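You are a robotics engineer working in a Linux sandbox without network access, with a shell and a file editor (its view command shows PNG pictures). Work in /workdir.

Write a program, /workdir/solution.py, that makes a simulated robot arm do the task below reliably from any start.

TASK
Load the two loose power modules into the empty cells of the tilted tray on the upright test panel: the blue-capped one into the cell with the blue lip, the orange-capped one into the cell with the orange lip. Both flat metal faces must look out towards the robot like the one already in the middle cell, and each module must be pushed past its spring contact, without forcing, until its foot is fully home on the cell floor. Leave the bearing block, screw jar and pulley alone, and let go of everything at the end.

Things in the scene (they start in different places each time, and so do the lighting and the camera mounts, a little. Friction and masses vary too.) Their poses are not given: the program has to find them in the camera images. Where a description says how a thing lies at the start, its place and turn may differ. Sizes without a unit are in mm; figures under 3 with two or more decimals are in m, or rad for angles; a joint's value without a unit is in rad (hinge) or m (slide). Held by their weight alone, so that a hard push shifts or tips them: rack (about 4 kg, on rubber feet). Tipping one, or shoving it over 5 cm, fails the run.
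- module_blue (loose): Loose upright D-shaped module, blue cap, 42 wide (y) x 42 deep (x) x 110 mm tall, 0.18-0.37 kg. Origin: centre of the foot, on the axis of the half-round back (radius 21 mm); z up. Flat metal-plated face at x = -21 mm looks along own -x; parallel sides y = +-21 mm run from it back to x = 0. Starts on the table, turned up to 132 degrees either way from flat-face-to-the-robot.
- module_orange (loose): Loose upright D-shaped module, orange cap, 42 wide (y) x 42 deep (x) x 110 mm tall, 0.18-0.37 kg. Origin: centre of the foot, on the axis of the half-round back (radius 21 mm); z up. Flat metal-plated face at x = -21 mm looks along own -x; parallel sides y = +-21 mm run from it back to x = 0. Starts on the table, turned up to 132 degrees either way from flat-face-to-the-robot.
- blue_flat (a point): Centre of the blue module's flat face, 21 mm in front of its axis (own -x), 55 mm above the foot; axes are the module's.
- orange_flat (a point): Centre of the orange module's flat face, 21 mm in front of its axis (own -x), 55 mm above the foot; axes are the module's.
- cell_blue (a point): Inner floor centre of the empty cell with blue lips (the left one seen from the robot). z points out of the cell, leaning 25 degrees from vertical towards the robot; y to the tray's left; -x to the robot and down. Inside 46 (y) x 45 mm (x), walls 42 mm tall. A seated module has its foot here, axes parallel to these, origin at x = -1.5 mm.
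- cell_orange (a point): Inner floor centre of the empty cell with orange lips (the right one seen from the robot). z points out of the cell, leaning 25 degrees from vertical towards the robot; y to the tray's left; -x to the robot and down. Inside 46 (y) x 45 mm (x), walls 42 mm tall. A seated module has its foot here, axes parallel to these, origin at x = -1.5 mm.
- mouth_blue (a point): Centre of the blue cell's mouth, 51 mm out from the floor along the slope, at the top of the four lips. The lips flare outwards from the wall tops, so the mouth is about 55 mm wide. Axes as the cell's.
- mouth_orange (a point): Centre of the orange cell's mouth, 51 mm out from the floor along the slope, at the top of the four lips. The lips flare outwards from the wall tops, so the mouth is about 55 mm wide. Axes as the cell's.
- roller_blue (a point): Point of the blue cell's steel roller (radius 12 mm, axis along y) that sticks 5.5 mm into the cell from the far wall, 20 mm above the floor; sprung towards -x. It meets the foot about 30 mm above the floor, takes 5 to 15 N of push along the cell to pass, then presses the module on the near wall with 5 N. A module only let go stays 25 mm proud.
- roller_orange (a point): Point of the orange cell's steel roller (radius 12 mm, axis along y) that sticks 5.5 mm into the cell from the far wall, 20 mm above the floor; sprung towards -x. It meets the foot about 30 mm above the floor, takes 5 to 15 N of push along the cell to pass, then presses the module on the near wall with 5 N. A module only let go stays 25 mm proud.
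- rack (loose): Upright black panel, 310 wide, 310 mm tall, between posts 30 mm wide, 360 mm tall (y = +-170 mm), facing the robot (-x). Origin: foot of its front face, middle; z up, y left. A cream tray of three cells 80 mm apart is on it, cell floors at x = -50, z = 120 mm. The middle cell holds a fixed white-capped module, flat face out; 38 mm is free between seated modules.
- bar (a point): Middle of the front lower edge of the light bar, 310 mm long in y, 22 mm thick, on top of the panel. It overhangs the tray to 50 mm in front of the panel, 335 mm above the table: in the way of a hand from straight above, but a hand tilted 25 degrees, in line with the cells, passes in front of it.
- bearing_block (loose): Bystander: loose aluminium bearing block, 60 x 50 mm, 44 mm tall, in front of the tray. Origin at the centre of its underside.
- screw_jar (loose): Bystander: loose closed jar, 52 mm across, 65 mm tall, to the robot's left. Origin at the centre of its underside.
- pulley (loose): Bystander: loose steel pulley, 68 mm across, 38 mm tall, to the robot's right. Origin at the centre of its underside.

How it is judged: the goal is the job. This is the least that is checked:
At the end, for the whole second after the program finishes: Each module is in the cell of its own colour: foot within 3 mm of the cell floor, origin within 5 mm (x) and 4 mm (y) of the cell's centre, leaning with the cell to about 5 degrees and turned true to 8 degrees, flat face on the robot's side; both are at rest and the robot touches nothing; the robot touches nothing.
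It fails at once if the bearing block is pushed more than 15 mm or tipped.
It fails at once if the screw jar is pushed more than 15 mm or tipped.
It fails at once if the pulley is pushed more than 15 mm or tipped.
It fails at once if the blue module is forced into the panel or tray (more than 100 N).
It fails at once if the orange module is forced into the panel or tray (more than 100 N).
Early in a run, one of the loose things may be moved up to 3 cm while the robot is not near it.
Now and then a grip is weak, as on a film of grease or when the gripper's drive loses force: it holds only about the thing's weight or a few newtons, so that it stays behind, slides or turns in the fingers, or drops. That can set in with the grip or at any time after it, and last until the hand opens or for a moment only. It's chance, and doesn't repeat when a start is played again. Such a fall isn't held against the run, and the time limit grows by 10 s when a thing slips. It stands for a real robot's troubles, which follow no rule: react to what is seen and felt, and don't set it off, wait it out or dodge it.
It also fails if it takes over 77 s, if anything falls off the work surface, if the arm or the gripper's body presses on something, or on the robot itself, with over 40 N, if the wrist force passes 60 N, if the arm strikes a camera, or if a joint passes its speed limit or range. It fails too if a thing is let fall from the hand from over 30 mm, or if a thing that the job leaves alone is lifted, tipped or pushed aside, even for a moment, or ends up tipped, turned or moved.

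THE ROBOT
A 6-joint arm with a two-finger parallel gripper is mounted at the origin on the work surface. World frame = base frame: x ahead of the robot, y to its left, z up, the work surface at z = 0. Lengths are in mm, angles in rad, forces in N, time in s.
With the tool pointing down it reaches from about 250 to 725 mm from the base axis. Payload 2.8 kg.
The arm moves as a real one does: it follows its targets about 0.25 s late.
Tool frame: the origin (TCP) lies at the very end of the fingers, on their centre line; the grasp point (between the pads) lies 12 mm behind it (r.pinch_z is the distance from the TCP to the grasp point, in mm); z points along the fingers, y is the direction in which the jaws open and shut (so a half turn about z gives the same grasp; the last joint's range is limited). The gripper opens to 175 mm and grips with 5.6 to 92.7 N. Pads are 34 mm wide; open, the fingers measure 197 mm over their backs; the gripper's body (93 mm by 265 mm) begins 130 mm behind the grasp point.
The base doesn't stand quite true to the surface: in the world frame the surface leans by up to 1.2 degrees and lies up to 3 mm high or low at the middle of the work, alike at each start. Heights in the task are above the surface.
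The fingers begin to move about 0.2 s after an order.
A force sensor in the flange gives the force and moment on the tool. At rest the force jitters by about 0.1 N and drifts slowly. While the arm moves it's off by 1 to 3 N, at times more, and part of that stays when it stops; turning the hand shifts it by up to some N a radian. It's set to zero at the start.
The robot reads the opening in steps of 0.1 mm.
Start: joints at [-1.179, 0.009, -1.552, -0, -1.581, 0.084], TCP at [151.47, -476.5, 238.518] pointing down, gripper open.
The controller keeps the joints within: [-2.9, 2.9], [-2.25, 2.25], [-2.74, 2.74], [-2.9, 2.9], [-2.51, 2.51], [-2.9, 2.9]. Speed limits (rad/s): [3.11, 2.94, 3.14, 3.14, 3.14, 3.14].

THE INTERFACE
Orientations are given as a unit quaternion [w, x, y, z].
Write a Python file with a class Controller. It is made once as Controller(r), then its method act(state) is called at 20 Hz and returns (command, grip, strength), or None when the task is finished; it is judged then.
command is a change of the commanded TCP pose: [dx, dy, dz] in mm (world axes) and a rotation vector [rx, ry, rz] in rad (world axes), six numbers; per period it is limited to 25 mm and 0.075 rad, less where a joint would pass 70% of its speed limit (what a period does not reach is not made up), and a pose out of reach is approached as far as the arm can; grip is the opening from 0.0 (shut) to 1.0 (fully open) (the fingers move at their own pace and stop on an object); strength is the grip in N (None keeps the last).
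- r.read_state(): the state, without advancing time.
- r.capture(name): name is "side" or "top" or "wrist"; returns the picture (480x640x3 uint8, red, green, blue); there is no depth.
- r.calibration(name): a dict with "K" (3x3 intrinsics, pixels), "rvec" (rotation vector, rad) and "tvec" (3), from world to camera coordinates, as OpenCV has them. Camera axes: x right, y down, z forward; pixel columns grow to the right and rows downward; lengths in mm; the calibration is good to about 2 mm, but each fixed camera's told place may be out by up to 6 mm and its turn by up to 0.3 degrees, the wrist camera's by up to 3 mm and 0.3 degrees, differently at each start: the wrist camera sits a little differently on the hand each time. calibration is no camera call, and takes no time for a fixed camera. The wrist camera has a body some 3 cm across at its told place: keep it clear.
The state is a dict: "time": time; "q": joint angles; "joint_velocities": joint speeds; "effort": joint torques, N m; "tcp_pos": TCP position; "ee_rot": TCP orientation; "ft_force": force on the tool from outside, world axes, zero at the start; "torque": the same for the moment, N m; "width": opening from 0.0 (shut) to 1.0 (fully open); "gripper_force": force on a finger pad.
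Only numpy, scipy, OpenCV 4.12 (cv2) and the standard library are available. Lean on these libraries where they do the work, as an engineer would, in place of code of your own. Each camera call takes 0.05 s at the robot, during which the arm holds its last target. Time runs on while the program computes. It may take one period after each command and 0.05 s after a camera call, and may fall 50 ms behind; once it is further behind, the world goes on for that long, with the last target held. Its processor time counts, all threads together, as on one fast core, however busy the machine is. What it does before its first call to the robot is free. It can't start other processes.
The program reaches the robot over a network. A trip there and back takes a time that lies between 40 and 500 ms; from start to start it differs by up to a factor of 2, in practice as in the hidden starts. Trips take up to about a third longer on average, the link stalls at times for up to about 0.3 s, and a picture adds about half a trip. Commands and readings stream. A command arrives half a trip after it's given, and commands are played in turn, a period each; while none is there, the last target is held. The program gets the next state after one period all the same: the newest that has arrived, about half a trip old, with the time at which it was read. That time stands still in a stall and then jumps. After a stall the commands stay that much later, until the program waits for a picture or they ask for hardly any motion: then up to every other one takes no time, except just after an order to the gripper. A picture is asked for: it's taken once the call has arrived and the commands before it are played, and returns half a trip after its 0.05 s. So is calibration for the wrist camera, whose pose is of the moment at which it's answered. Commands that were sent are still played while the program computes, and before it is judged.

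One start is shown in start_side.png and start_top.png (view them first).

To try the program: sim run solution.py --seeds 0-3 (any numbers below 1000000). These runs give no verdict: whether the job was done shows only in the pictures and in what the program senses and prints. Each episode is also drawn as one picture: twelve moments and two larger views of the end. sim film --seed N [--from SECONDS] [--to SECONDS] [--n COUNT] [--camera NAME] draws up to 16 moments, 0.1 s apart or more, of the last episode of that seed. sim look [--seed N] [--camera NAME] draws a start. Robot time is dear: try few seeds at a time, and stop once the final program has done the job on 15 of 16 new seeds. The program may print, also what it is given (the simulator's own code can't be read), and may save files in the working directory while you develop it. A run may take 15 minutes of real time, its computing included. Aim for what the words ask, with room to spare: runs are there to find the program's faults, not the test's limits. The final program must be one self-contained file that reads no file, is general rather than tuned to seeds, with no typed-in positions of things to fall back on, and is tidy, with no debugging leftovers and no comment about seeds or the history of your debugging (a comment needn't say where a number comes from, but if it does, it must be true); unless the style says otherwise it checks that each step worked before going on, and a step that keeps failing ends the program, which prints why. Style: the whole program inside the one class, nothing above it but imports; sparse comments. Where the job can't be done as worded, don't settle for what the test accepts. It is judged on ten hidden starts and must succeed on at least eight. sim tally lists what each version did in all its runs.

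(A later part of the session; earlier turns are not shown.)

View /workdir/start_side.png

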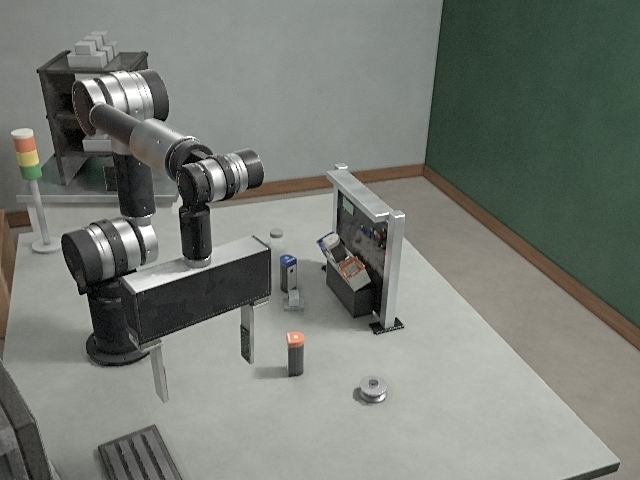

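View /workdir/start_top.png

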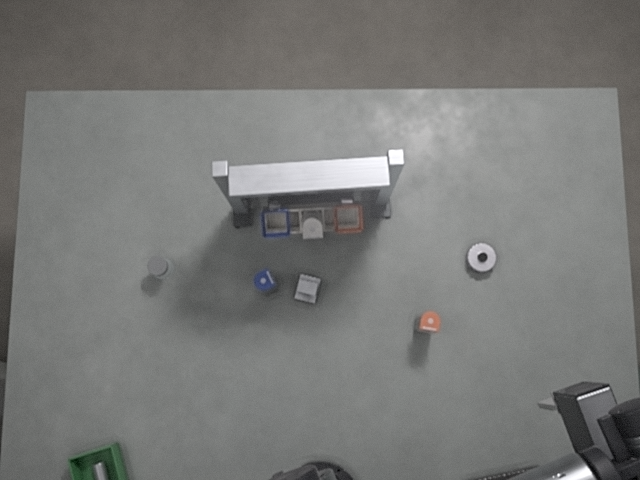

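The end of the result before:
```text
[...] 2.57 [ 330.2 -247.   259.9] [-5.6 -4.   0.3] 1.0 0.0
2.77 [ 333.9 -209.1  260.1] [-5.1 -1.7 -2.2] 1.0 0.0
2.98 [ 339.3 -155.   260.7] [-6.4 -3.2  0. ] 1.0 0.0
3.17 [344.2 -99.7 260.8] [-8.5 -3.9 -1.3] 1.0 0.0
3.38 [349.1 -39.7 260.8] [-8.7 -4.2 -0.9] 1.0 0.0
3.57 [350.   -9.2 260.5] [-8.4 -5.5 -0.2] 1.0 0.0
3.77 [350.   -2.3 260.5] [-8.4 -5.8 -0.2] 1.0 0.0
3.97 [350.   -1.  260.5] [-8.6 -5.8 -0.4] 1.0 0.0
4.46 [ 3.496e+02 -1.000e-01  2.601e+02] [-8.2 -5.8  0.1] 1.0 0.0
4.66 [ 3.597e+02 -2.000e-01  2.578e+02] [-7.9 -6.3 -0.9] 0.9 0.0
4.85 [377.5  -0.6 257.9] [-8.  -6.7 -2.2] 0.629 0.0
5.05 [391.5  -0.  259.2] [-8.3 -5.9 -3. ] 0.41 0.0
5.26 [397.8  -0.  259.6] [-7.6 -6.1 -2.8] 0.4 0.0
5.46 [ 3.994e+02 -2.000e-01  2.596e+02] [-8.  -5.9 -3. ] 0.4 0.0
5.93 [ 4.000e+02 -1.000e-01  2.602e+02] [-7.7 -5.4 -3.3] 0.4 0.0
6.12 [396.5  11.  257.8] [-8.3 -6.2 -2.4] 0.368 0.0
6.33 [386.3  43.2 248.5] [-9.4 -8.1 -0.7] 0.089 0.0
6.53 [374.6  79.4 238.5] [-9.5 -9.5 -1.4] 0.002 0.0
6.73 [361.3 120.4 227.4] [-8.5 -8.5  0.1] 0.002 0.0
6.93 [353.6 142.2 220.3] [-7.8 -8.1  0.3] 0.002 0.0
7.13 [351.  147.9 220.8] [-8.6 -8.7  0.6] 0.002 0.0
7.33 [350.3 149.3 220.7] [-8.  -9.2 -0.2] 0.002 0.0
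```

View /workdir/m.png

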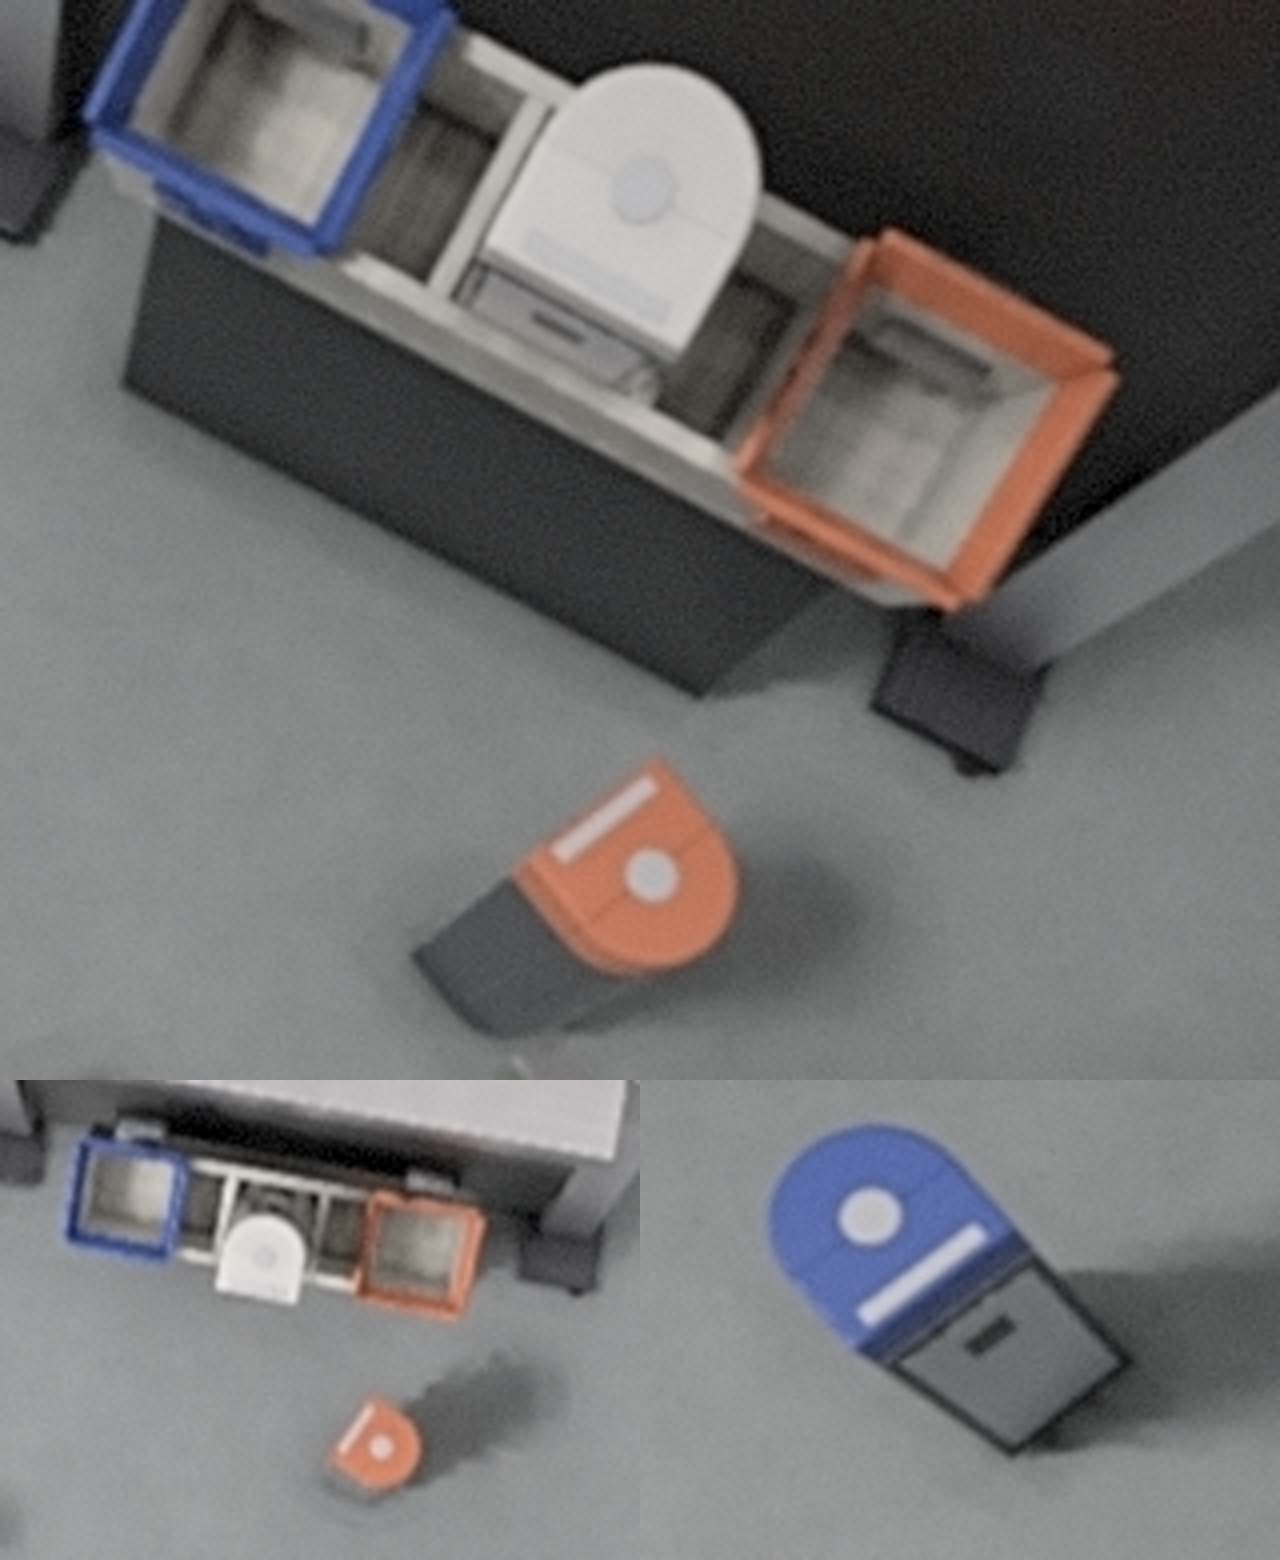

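```bash
cd /workdir; mkdir -p tops; for s in $(seq 0 39); do f=$(sim look --seed $s --camera top | awk '{print $2}'); mv $f tops/$s.png; done
cat > stats.py <<'E'
import cv2,numpy as np,pickle
from scipy.spatial.transform import Rotation as R
log,shots=pickle.load(open('d/probe.pk','rb'));c=shots[0][2]
Rc=R.from_rotvec(c['rvec']);pc=-Rc.inv().apply(c['tvec'])
def bp(uv,z):
    d=Rc.inv().apply(np.linalg.solve(c['K'],[*uv,1]));return pc+d*(z-pc[2])/d[2]
crops=[]
for s in range(40):
    im=cv2.imread(f'tops/{s}.png');f=im.astype(float);b,g,r=f.transpose(2,0,1)
    crops.append(im[110:370,110:540])
    out={}
    for n,m in (('b',(b-np.maximum(r,g))/(b+20)>.2),('o',(r-np.maximum(b,g))/(r+20)>.22)):
        cs,_=cv2.findContours(m.astype('u1'),0,1);cs=sorted([cv2.convexHull(k) for k in cs],key=cv2.contourArea)[::-1][:3]
        out[n]=[(cv2.contourArea(k),np.array(cv2.minAreaRect(k)[0])) for k in cs]
    B=bp(out['b'][0][1],166);O=bp(out['o'][0][1],166);y=(B-O);L=np.linalg.norm(y);y/=L;x=np.cross(y,[0,0,1]);org=(B+O)/2+71.5*x
    t=f"{s} rack {org[:2].round()} yaw {np.degrees(np.arctan2(x[1],x[0])):.0f} L {L:.0f}"
    for n in 'bo':
        p=bp(out[n][1][1],110);t+=f" | {n} {p[:2].round()} rel {(p-org)@x:.0f},{(p-org)@y:.0f} {[int(a[0]) for a in out[n]]}"
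    print(t)
cv2.imwrite('m.png',np.vstack([np.hstack(crops[i:i+4]) for i in range(6,30,4)]))
E
python3 stats.py
```

View /workdir/m.png

```text
0 rack [703. -49.] yaw -12 L 157 | b [448. 211.] rel -301,204 [777, 289] | o [517. -98.] rel -173,-85 [828, 274]
1 rack [632.  54.] yaw 11 L 155 | b [459.  87.] rel -163,67 [749, 273] | o [ 462. -239.] rel -224,-254 [808, 267]
2 rack [688.  16.] yaw -11 L 159 | b [498. 237.] rel -228,181 [739, 287, 11] | o [ 475. -178.] rel -173,-230 [840, 279]
3 rack [727. -45.] yaw 1 L 158 | b [443. 143.] rel -283,190 [749, 290, 0] | o [ 485. -205.] rel -244,-158 [757, 273, 0]
4 rack [699. -35.] yaw -10 L 156 | b [489. 231.] rel -255,224 [726, 266] | o [ 426. -175.] rel -243,-187 [793, 256]
5 rack [681.  13.] yaw -4 L 157 | b [ 469. -273.] rel -191,-301 [773, 310] | o [435. 216.] rel -260,185 [798, 276]
6 rack [672.  -4.] yaw 1 L 169 | b [ 450. -190.] rel -225,-184 [373, 237, 0] | o [436. 206.] rel -234,212 [659, 242, 0]
7 rack [640.  60.] yaw -8 L 159 | b [445. 116.] rel -201,29 [553, 300, 0] | o [ 463. -215.] rel -138,-297 [793, 267, 0]
8 rack [713. 119.] yaw 5 L 157 | b [ 426. -220.] rel -315,-314 [774, 270] | o [433. 199.] rel -273,103 [782, 270, 5]
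9 rack [667. -17.] yaw 8 L 157 | b [ 462. -117.] rel -217,-72 [712, 256] | o [443. 212.] rel -192,257 [771, 271, 0]
10 rack [703. -77.] yaw -10 L 154 | b [458. 304.] rel -309,331 [709, 237] | o [ 445. -245.] rel -224,-211 [759, 232]
11 rack [690. -55.] yaw -11 L 155 | b [ 435. -196.] rel -225,-185 [583, 233, 45] | o [521. 179.] rel -209,199 [815, 257]
12 rack [663.  44.] yaw -4 L 166 | b [498. 274.] rel -180,218 [421, 269, 0] | o [ 407. -191.] rel -240,-252 [727, 261]
13 rack [691. -18.] yaw -5 L 157 | b [487. 266.] rel -227,266 [654, 218] | o [ 453. -205.] rel -221,-207 [674, 231]
14 rack [901.  -8.] yaw 58 L 606 | b [ 528. -157.] rel -323,238 [749, 269, 0] | o [635. -68.] rel -191,194 [3296, 749, 264]
15 rack [371. -20.] yaw 178 L 487 | b [617.  90.] rel -243,-116 [214, 74, 7] | o [584. -86.] rel -215,60 [242, 213, 0]
16 rack [639.  31.] yaw -2 L 157 | b [447. 229.] rel -199,191 [702, 277, 0] | o [ 500. -219.] rel -128,-255 [737, 248]
17 rack [681. -48.] yaw -3 L 157 | b [ 431. -174.] rel -243,-138 [673, 271, 1] | o [482.  92.] rel -206,130 [766, 241, 0]
18 rack [733. -44.] yaw -11 L 159 | b [ 485. -162.] rel -220,-164 [715, 267] | o [508. 100.] rel -249,97 [781, 254]
19 rack [629. 108.] yaw -7 L 170 | b [ 396. -202.] rel -194,-336 [328, 263] | o [449. 272.] rel -199,141 [670, 261]
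20 rack [652.  32.] yaw 0 L 157 | b [ 449. -264.] rel -203,-295 [781, 237] | o [505. 222.] rel -147,190 [839, 302]
21 rack [519. -34.] yaw 110 L 148 | b [636.  87.] rel 74,-152 [292, 5, 0] | o [453. 197.] rel 240,-17 [454, 220, 0]
22 rack [636. -94.] yaw 4 L 161 | b [ 445. -209.] rel -198,-101 [723, 311, 0] | o [454. 125.] rel -167,231 [769, 288, 0]
23 rack [714.  33.] yaw -11 L 157 | b [543. 198.] rel -199,130 [523, 275, 11] | o [ 480. -192.] rel -187,-265 [703, 234, 13]
24 rack [657. -13.] yaw -0 L 159 | b [482. 186.] rel -176,198 [678, 277] | o [ 417. -254.] rel -238,-243 [822, 300]
25 rack [510. -63.] yaw -10 L 452 | b [618. -26.] rel 101,55 [254, 236, 0] | o [ 613. -218.] rel 127,-135 [249, 12, 0]
26 rack [842. 276.] yaw 121 L 558 | b [ 461. -253.] rel -253,601 [685, 274, 1] | o [662. -89.] rel -218,343 [2720, 543, 531]
27 rack [828. 192.] yaw 119 L 481 | b [458. 275.] rel 250,286 [745, 296] | o [1091. -198.] rel -468,-44 [1872, 1593, 1087]
28 rack [688.  73.] yaw -14 L 160 | b [400. 192.] rel -308,48 [567, 304] | o [ 472. -213.] rel -142,-329 [568, 256, 67]
29 rack [612. -17.] yaw -5 L 160 | b [419. 145.] rel -208,142 [720, 272, 2] | o [ 413. -295.] rel -173,-296 [731, 296, 0]
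30 rack [618. -50.] yaw 5 L 157 | b [ 436. -185.] rel -192,-120 [616, 263, 0] | o [397. 242.] rel -196,309 [719, 279]
31 rack [691. -33.] yaw -3 L 156 | b [493. 162.] rel -207,185 [760, 289] | o [ 467. -224.] rel -215,-202 [835, 264]
32 rack [721.  46.] yaw -3 L 159 | b [ 473. -136.] rel -240,-193 [697, 284] | o [542. 207.] rel -186,153 [812, 250]
33 rack [685.  -9.] yaw -7 L 158 | b [511. 220.] rel -202,205 [784, 299] | o [ 501. -196.] rel -158,-209 [815, 286]
34 rack [483. -71.] yaw 123 L 140 | b [578.  71.] rel 66,-158 [249, 95, 0] | o [463. 223.] rel 256,-145 [285, 265]
35 rack [717. -18.] yaw 12 L 162 | b [ 459. -315.] rel -313,-238 [656, 267, 0] | o [445. 185.] rel -225,254 [529, 244, 2]
36 rack [633. -81.] yaw -27 L 404 | b [453. 206.] rel -291,173 [415, 319, 0] | o [641. -27.] rel -17,52 [243, 170, 0]
37 rack [663. -26.] yaw 5 L 159 | b [467. 108.] rel -183,152 [735, 297] | o [ 474. -225.] rel -206,-180 [790, 280, 2]
38 rack [484.  59.] yaw -151 L 151 | b [ 465. -317.] rel 199,319 [416, 264] | o [ 582. -139.] rel 11,221 [255, 246, 0]
39 rack [655.  64.] yaw -1 L 167 | b [ 477. -179.] rel -175,-245 [453, 229, 1] | o [489. 169.] rel -167,103 [765, 301]
```

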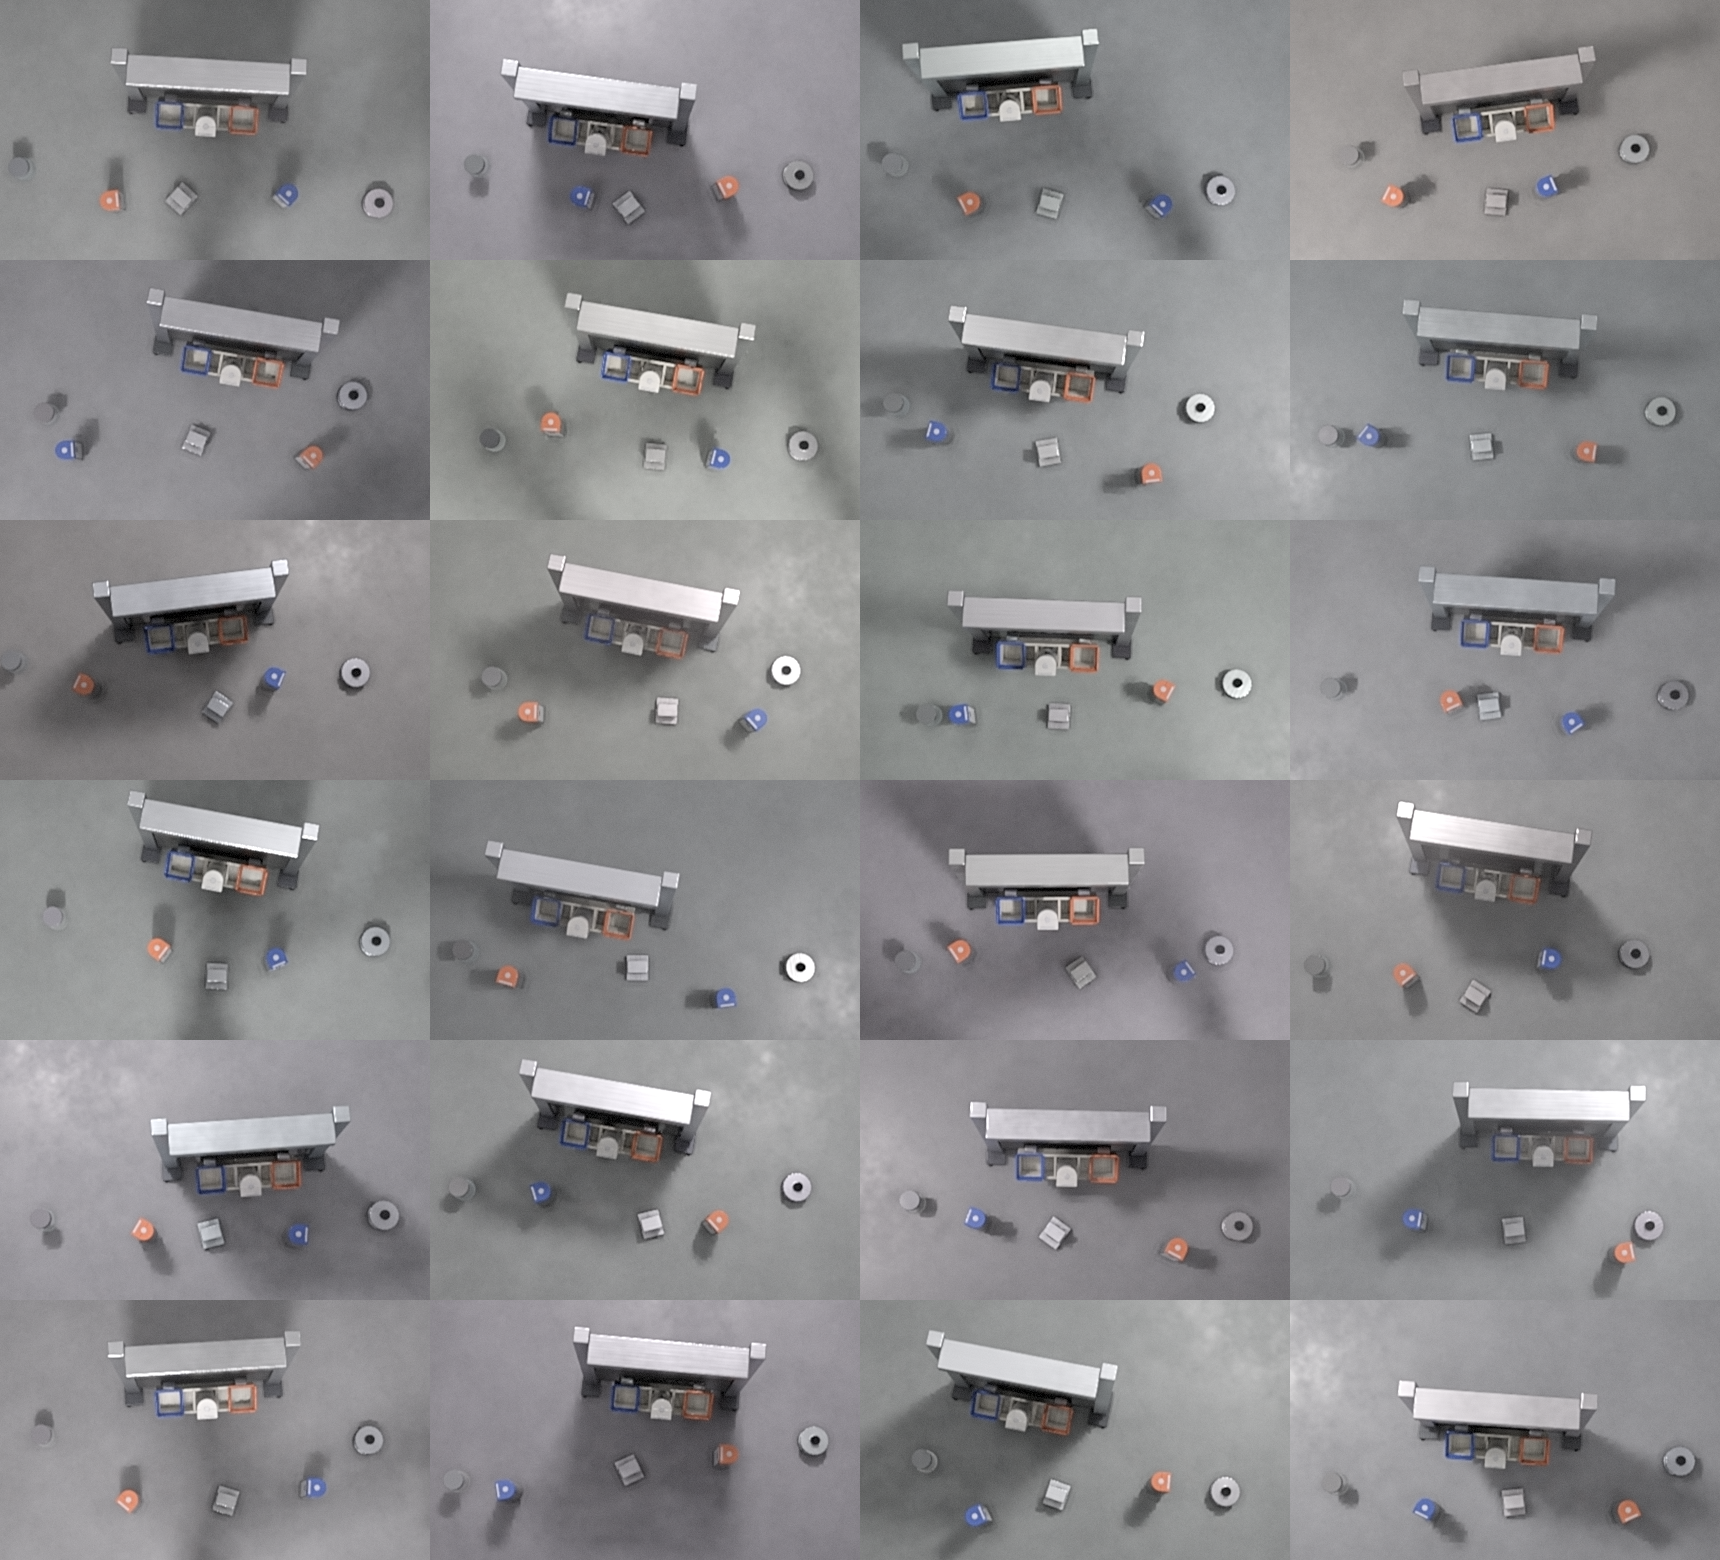

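```bash
cd /workdir; cat > probe2.py <<'E'
import numpy as np, cv2, pickle, time
from scipy.spatial.transform import Rotation as R
D=R.from_matrix(np.diag([1.,-1,-1]))
def rot(y,p=0): return R.from_euler('ZY',[y,p])*D
class Controller:
    def __init__(s,r):
        s.r=r; s.log=[]; s.shots=[]; s.g=s.run()
    def act(s,st):
        s.st=st; s.log.append(dict(st)); 
        try: return next(s.g)
        except StopIteration:
            pickle.dump((s.log,s.shots),open('d/probe2.pk','wb')); return None
    def shot(s,n):
        im=s.r.capture(n); c=s.r.calibration(n); st=s.r.read_state()
        cv2.imwrite(f'd/q{len(s.shots)}.png',im[...,::-1]); s.shots.append((n,im,c,st))
    def go(s,p,rot,g=1.0,v=15):
        p=np.array(p,float)
        d=p-s.p; w=(rot*s.R.inv()).as_rotvec()
        n=int(max(np.linalg.norm(d)/v,np.linalg.norm(w)/.05,1))+1
        for i in range(n): yield np.r_[d/n,w/n],g,20
        s.p=p;s.R=rot
        for i in range(14): yield np.zeros(6),g,20
        s.shot('wrist')
    def run(s):
        s.p=np.array(s.st['tcp_pos']); s.R=R.from_quat(s.st['ee_rot'],scalar_first=True)
        s.shot('top');s.shot('side')
        yield from s.go([450,-160,200],rot(-.3))
        yield from s.go([500,-95,150],rot(-.2))
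        yield from s.go([420,-20,170],rot(-1.))
        yield from s.go([400,100,170],rot(.2))
        yield from s.go([448,211,140],rot(.6))
        yield from s.go([448,211,140],rot(-.9))
        yield from s.go([448,211,140],rot(-2.1))
        yield from s.go([420,100,220],rot(-.6))
        yield from s.go([520,-10,240],rot(-.21,-.436))
        yield from s.go([590,55,290],rot(-.21,-.436))
        yield from s.go([560,-105,290],rot(-.21,-.436))
        yield from s.go([570,-20,290],rot(-.21,-.1))
E
sim run probe2.py --seeds 0; python3 -c "
import cv2,numpy as np
im=[cv2.imread(f'd/q{i}.png') for i in range(2,14)]
cv2.imwrite('m.png',np.vstack([np.hstack(im[i:i+3]) for i in range(0,12,3)]))"
```

View /workdir/m.png

```text
seed 0: ran (22.47 s)
  peaks (forces smoothed over 0.04 s; joint_speed as a share of its limit): {'wrist_N': 2.54, 'joint_speed': 0.38}
seed 0 drawn, picture: /workdir/pics/film_2_0.png
1 run
```

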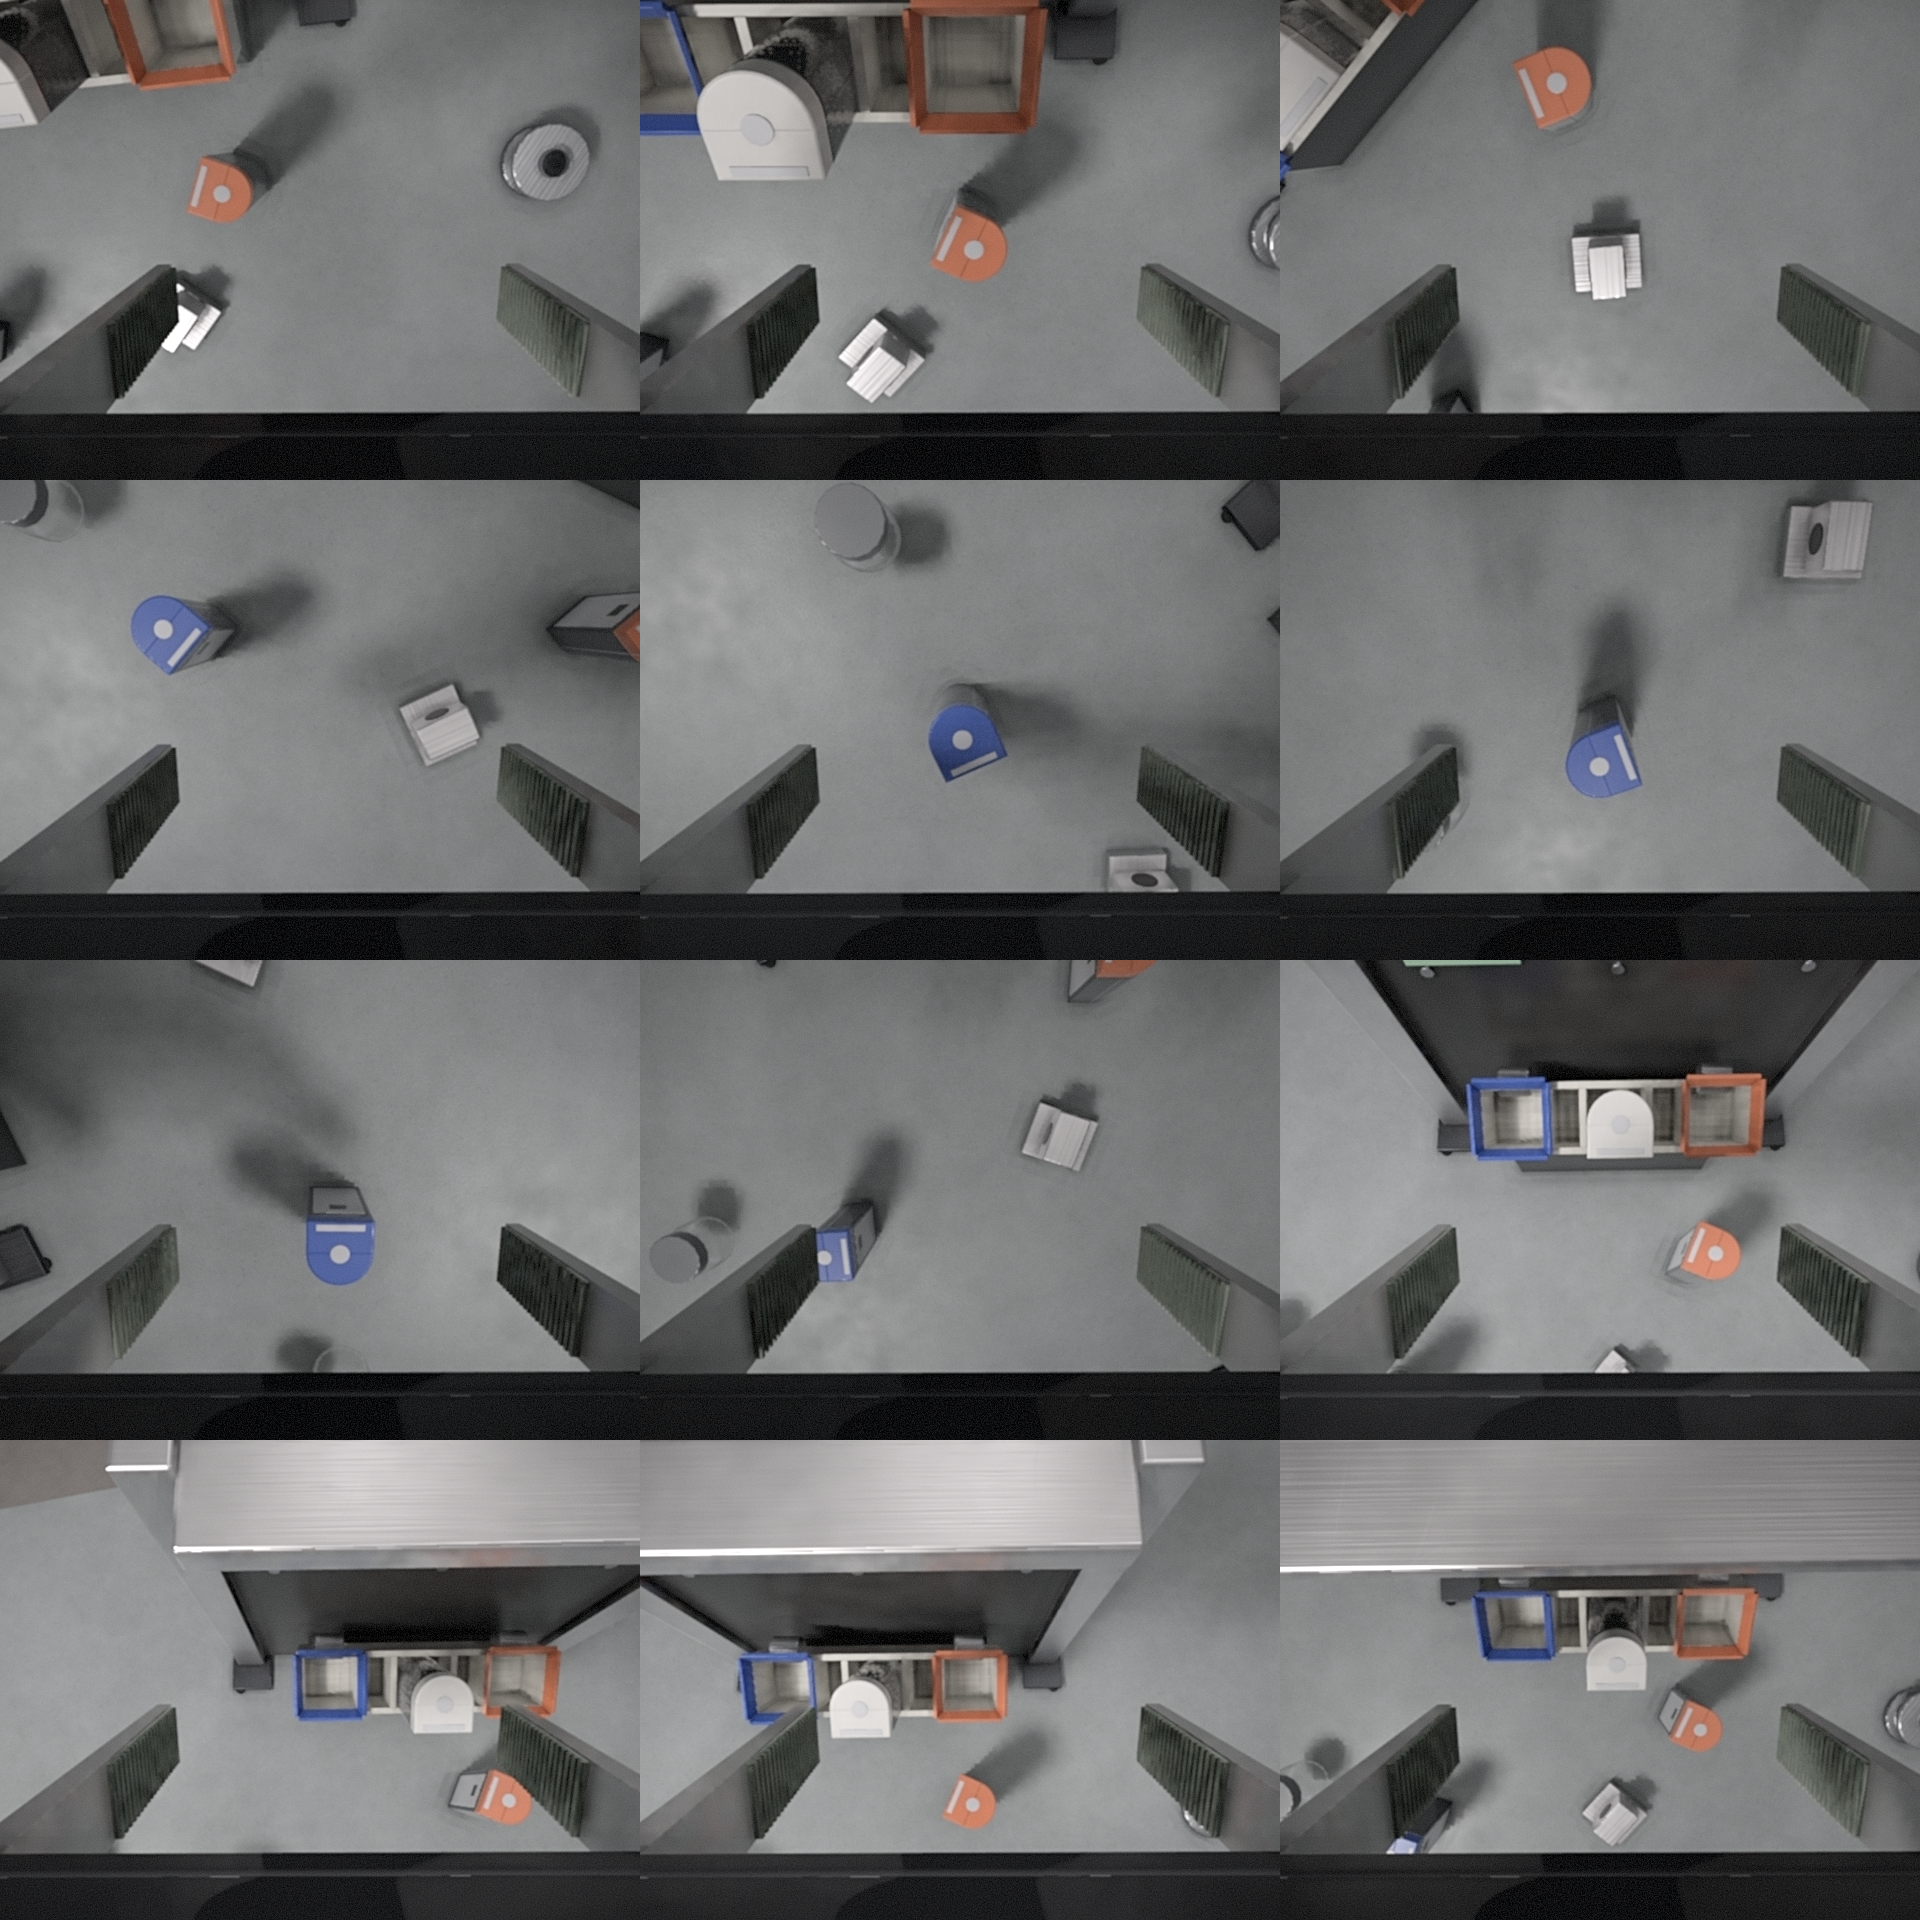

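```bash
cd /workdir; cat > bundle.py <<'E'
import cv2,numpy as np,pickle
from scipy.spatial.transform import Rotation as R
from scipy.optimize import least_squares
from scipy.ndimage import map_coordinates
np.set_printoptions(suppress=True,precision=2,linewidth=150)
log,shots=pickle.load(open('d/probe2.pk','rb'))
def chroma(im,c):
    f=im.astype('f4');m=np.median(f[::4,::4].reshape(-1,3),0);f*=m.mean()/m
    return cv2.GaussianBlur(f@np.float32([-.6,-.4,1] if c=='b' else [1,-.4,-.6]),(0,0),.7)
def seg(a,b,n):
    a,b=np.array(a,float),np.array(b,float);u=(np.arange(n)+.5)[:,None]/n
    return np.c_[a+(b-a)*u,np.tile((b-a)/np.linalg.norm(b-a),(n,1))]
def arc(r,z,a0,a1,n):
    a=a0+(a1-a0)*(np.arange(n)+.5)/n;s=np.sign(a1-a0)
    return np.c_[r*np.cos(a),r*np.sin(a),z+0*a,-s*np.sin(a),s*np.cos(a),0*a]
def rect(x0,x1,y,z,n,s,k=.8):
    xm,xh=(x0+x1)/2,(x1-x0)/2*k
    e=np.vstack([seg([x1,-y*k,z],[x1,y*k,z],n),seg([xm+xh,y,z],[xm-xh,y,z],n),seg([x0,y*k,z],[x0,-y*k,z],n),seg([xm-xh,-y,z],[xm+xh,-y,z],n)]);e[:,3:]*=s;return e
def cap(g,eye):
    r,t,rd,x0,x1,by,zd=g
    o=np.vstack([arc(r,0,-np.pi/2,np.pi/2,20),seg([0,r,0],[-19,r,0],6),seg([-r,19,0],[-r,-19,0],12),seg([-19,-r,0],[0,-r,0],6)])
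    n=np.cross(o[:,3:],[0,0,1]);o[((eye-o[:,:3])*n).sum(1)>0,2]=-t
    b=rect(x0,x1,by,zd,8,-1);b=b[np.r_[0:8,11,12,16:24,27,28]]
    return np.vstack([o,arc(rd,zd,2*np.pi,0,16),b])
def lip(g,y):
    ox,oy,oz,ix,iy,iz=g
    e=np.vstack([rect(-ox,ox,oy,oz,10,1),rect(-ix,ix,iy,iz,10,-1)]);e[:,1]+=y;return e
def camera(i,d):
    n,im,c,st=shots[i];Rc=R.from_rotvec(c['rvec']);pc=-Rc.inv().apply(c['tvec']);T=R.from_quat(st['ee_rot'],scalar_first=True)
    return c['K'],R.from_rotvec(d[3:6]/57.3)*Rc,pc+T.apply(d[:3]),d[6],d[7]
def proj(cam,P):
    K,Rc,pc,k1,df=cam;q=Rc.apply(P-pc);u=q[:,:2]/q[:,2:];u=u*(1+k1/100*(u**2).sum(1,keepdims=True))*(1+df/100);return u*K[0,0]+K[:2,2]
obs=[('mo','o',i) for i in (2,3,4,10,12,13)]+[('mb','b',i) for i in (5,6,7,8)]+[('r','b',i) for i in (10,11,13)]+[('r','o',i) for i in (10,12,13)]
ch={(c,i):chroma(shots[i][1],c) for _,c,i in obs}
def bp(i,uv,z):
    K,Rc,pc,*_=camera(i,np.zeros(8));d=Rc.inv().apply(np.linalg.solve(K,[*uv,1]));return pc+d*(z-pc[2])/d[2]
rk=(bp(10,(230,158),166)+bp(10,(443,155),166))/2
x=np.r_[np.zeros(8), bp(3,(334,250),110),0,0,-125, bp(8,(340,294),110),0,0,60, rk,0,0,-12, 21,8,6,-18,-14,15,.3, 30.5,31,-1,22.5,23,-9]
def model(x,o,eye=None):
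    k,c,i=o;cam=camera(i,x[:8]);p=x[{'mo':8,'mb':14,'r':20}[k]:][:6];Ro=R.from_euler('xyz',p[3:],degrees=True) if 0 else R.from_rotvec([p[3]/57.3,p[4]/57.3,0])*R.from_euler('z',p[5],degrees=True)
    if k=='r': Ro=Ro*R.from_euler('y',-25,degrees=True);e=lip(x[33:39],80 if c=='b' else -80)
    else:
        if eye is None: eye=Ro.inv().apply(cam[2]-p[:3])
        e=cap(x[26:33],eye)
    a=proj(cam,Ro.apply(e[:,:3])+p[:3]);t=proj(cam,Ro.apply(e[:,:3]+e[:,3:]*.1)+p[:3])-a;t/=np.linalg.norm(t,axis=1)[:,None]
    return a,np.c_[-t[:,1],t[:,0]],eye
for it,rg in enumerate([7,6,4,3,3,2.5,2.5]):
    M=[]
    for o in obs:
        a,n,eye=model(x,o);s=np.arange(-rg-1,rg+1.01,.25);pts=a[:,None]+n[:,None]*s[:,None]
        v=map_coordinates(ch[o[1],o[2]],[pts[...,1],pts[...,0]],order=1);g=v[:,:-4]-v[:,4:];j=g.argmax(1);gm=g.max(1)
        w=np.clip(g-.5*gm[:,None],0,None)*(abs(np.arange(g.shape[1])-j[:,None])<8);off=(w@s[2:-2])/(w.sum(1)+1e-9)
        M.append((a+n*off[:,None],n,gm>5,eye))
    x0=x.copy()
    def res(x):
        r=[((model(x,o,m[3])[0]-m[0])*m[1]).sum(1)*m[2] for o,m in zip(obs,M)]
        return np.concatenate(r+[x[:6]*[.1,.1,.1,1,1,1],[(x[26]-21)*3,(x[38]+9)*5,x[32]*1]])
    x=least_squares(res,x,loss='soft_l1',f_scale=.3,max_nfev=12).x
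    r=res(x);print(np.median(abs(r)))
print('cam',x[:8]);print('mo',x[8:14]);print('mb',x[14:20]);print('rack',x[20:26]);print('cap',x[26:33]);print('lip',x[33:])
P=np.array([x[8:11]-[0,0,110],x[14:17]-[0,0,110],x[20:23]-[0,0,166.2]]);print(P,np.linalg.solve(np.c_[P[:,:2]-[500,0],np.ones(3)],P[:,2])*[57.3,57.3,1])
T=[]
for o in obs:
    a,n,_=model(x,o);c=a.mean(0).astype(int);im=cv2.getRectSubPix(shots[o[2]][1][...,::-1].copy(),(101,101),tuple(map(float,c)));im=cv2.resize(im,None,fx=4,fy=4,interpolation=cv2.INTER_CUBIC)
    for p in (a-c+50.5)*4-.5: cv2.circle(im,tuple(np.round(p).astype(int)),1,(0,255,0),-1)
    T.append(im)
cv2.imwrite('m.png',np.vstack([np.hstack(T[i:i+4]) for i in range(0,16,4)]))
E
python3 bundle.py
```

View /workdir/m.png

```text
0.2979035261566545
0.2526338760422746
0.2606153939793722
0.25587469044492245
0.2580855686415902
0.2549015978068043
0.25487525999516814
cam [ 1.93 -1.27 -2.58 -0.11 -0.31  0.3   0.69  0.53]
mo [ 514.67  -97.22  111.12    0.53   -1.6  -125.64]
mb [451.69 222.62 108.96  -0.61  -0.1   59.37]
rack [625.71 -34.75 168.05  -0.4    0.99 -11.03]
cap [ 21.13   3.75   6.04 -18.66 -14.42  15.29   0.49]
lip [30.68 31.06 -1.2  22.59 23.28 -9.  ]
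[[514.67 -97.22   1.12]
 [451.69 222.62  -1.04]
 [625.71 -34.75   1.85]] [ 0.53 -0.28  0.5 ]
```

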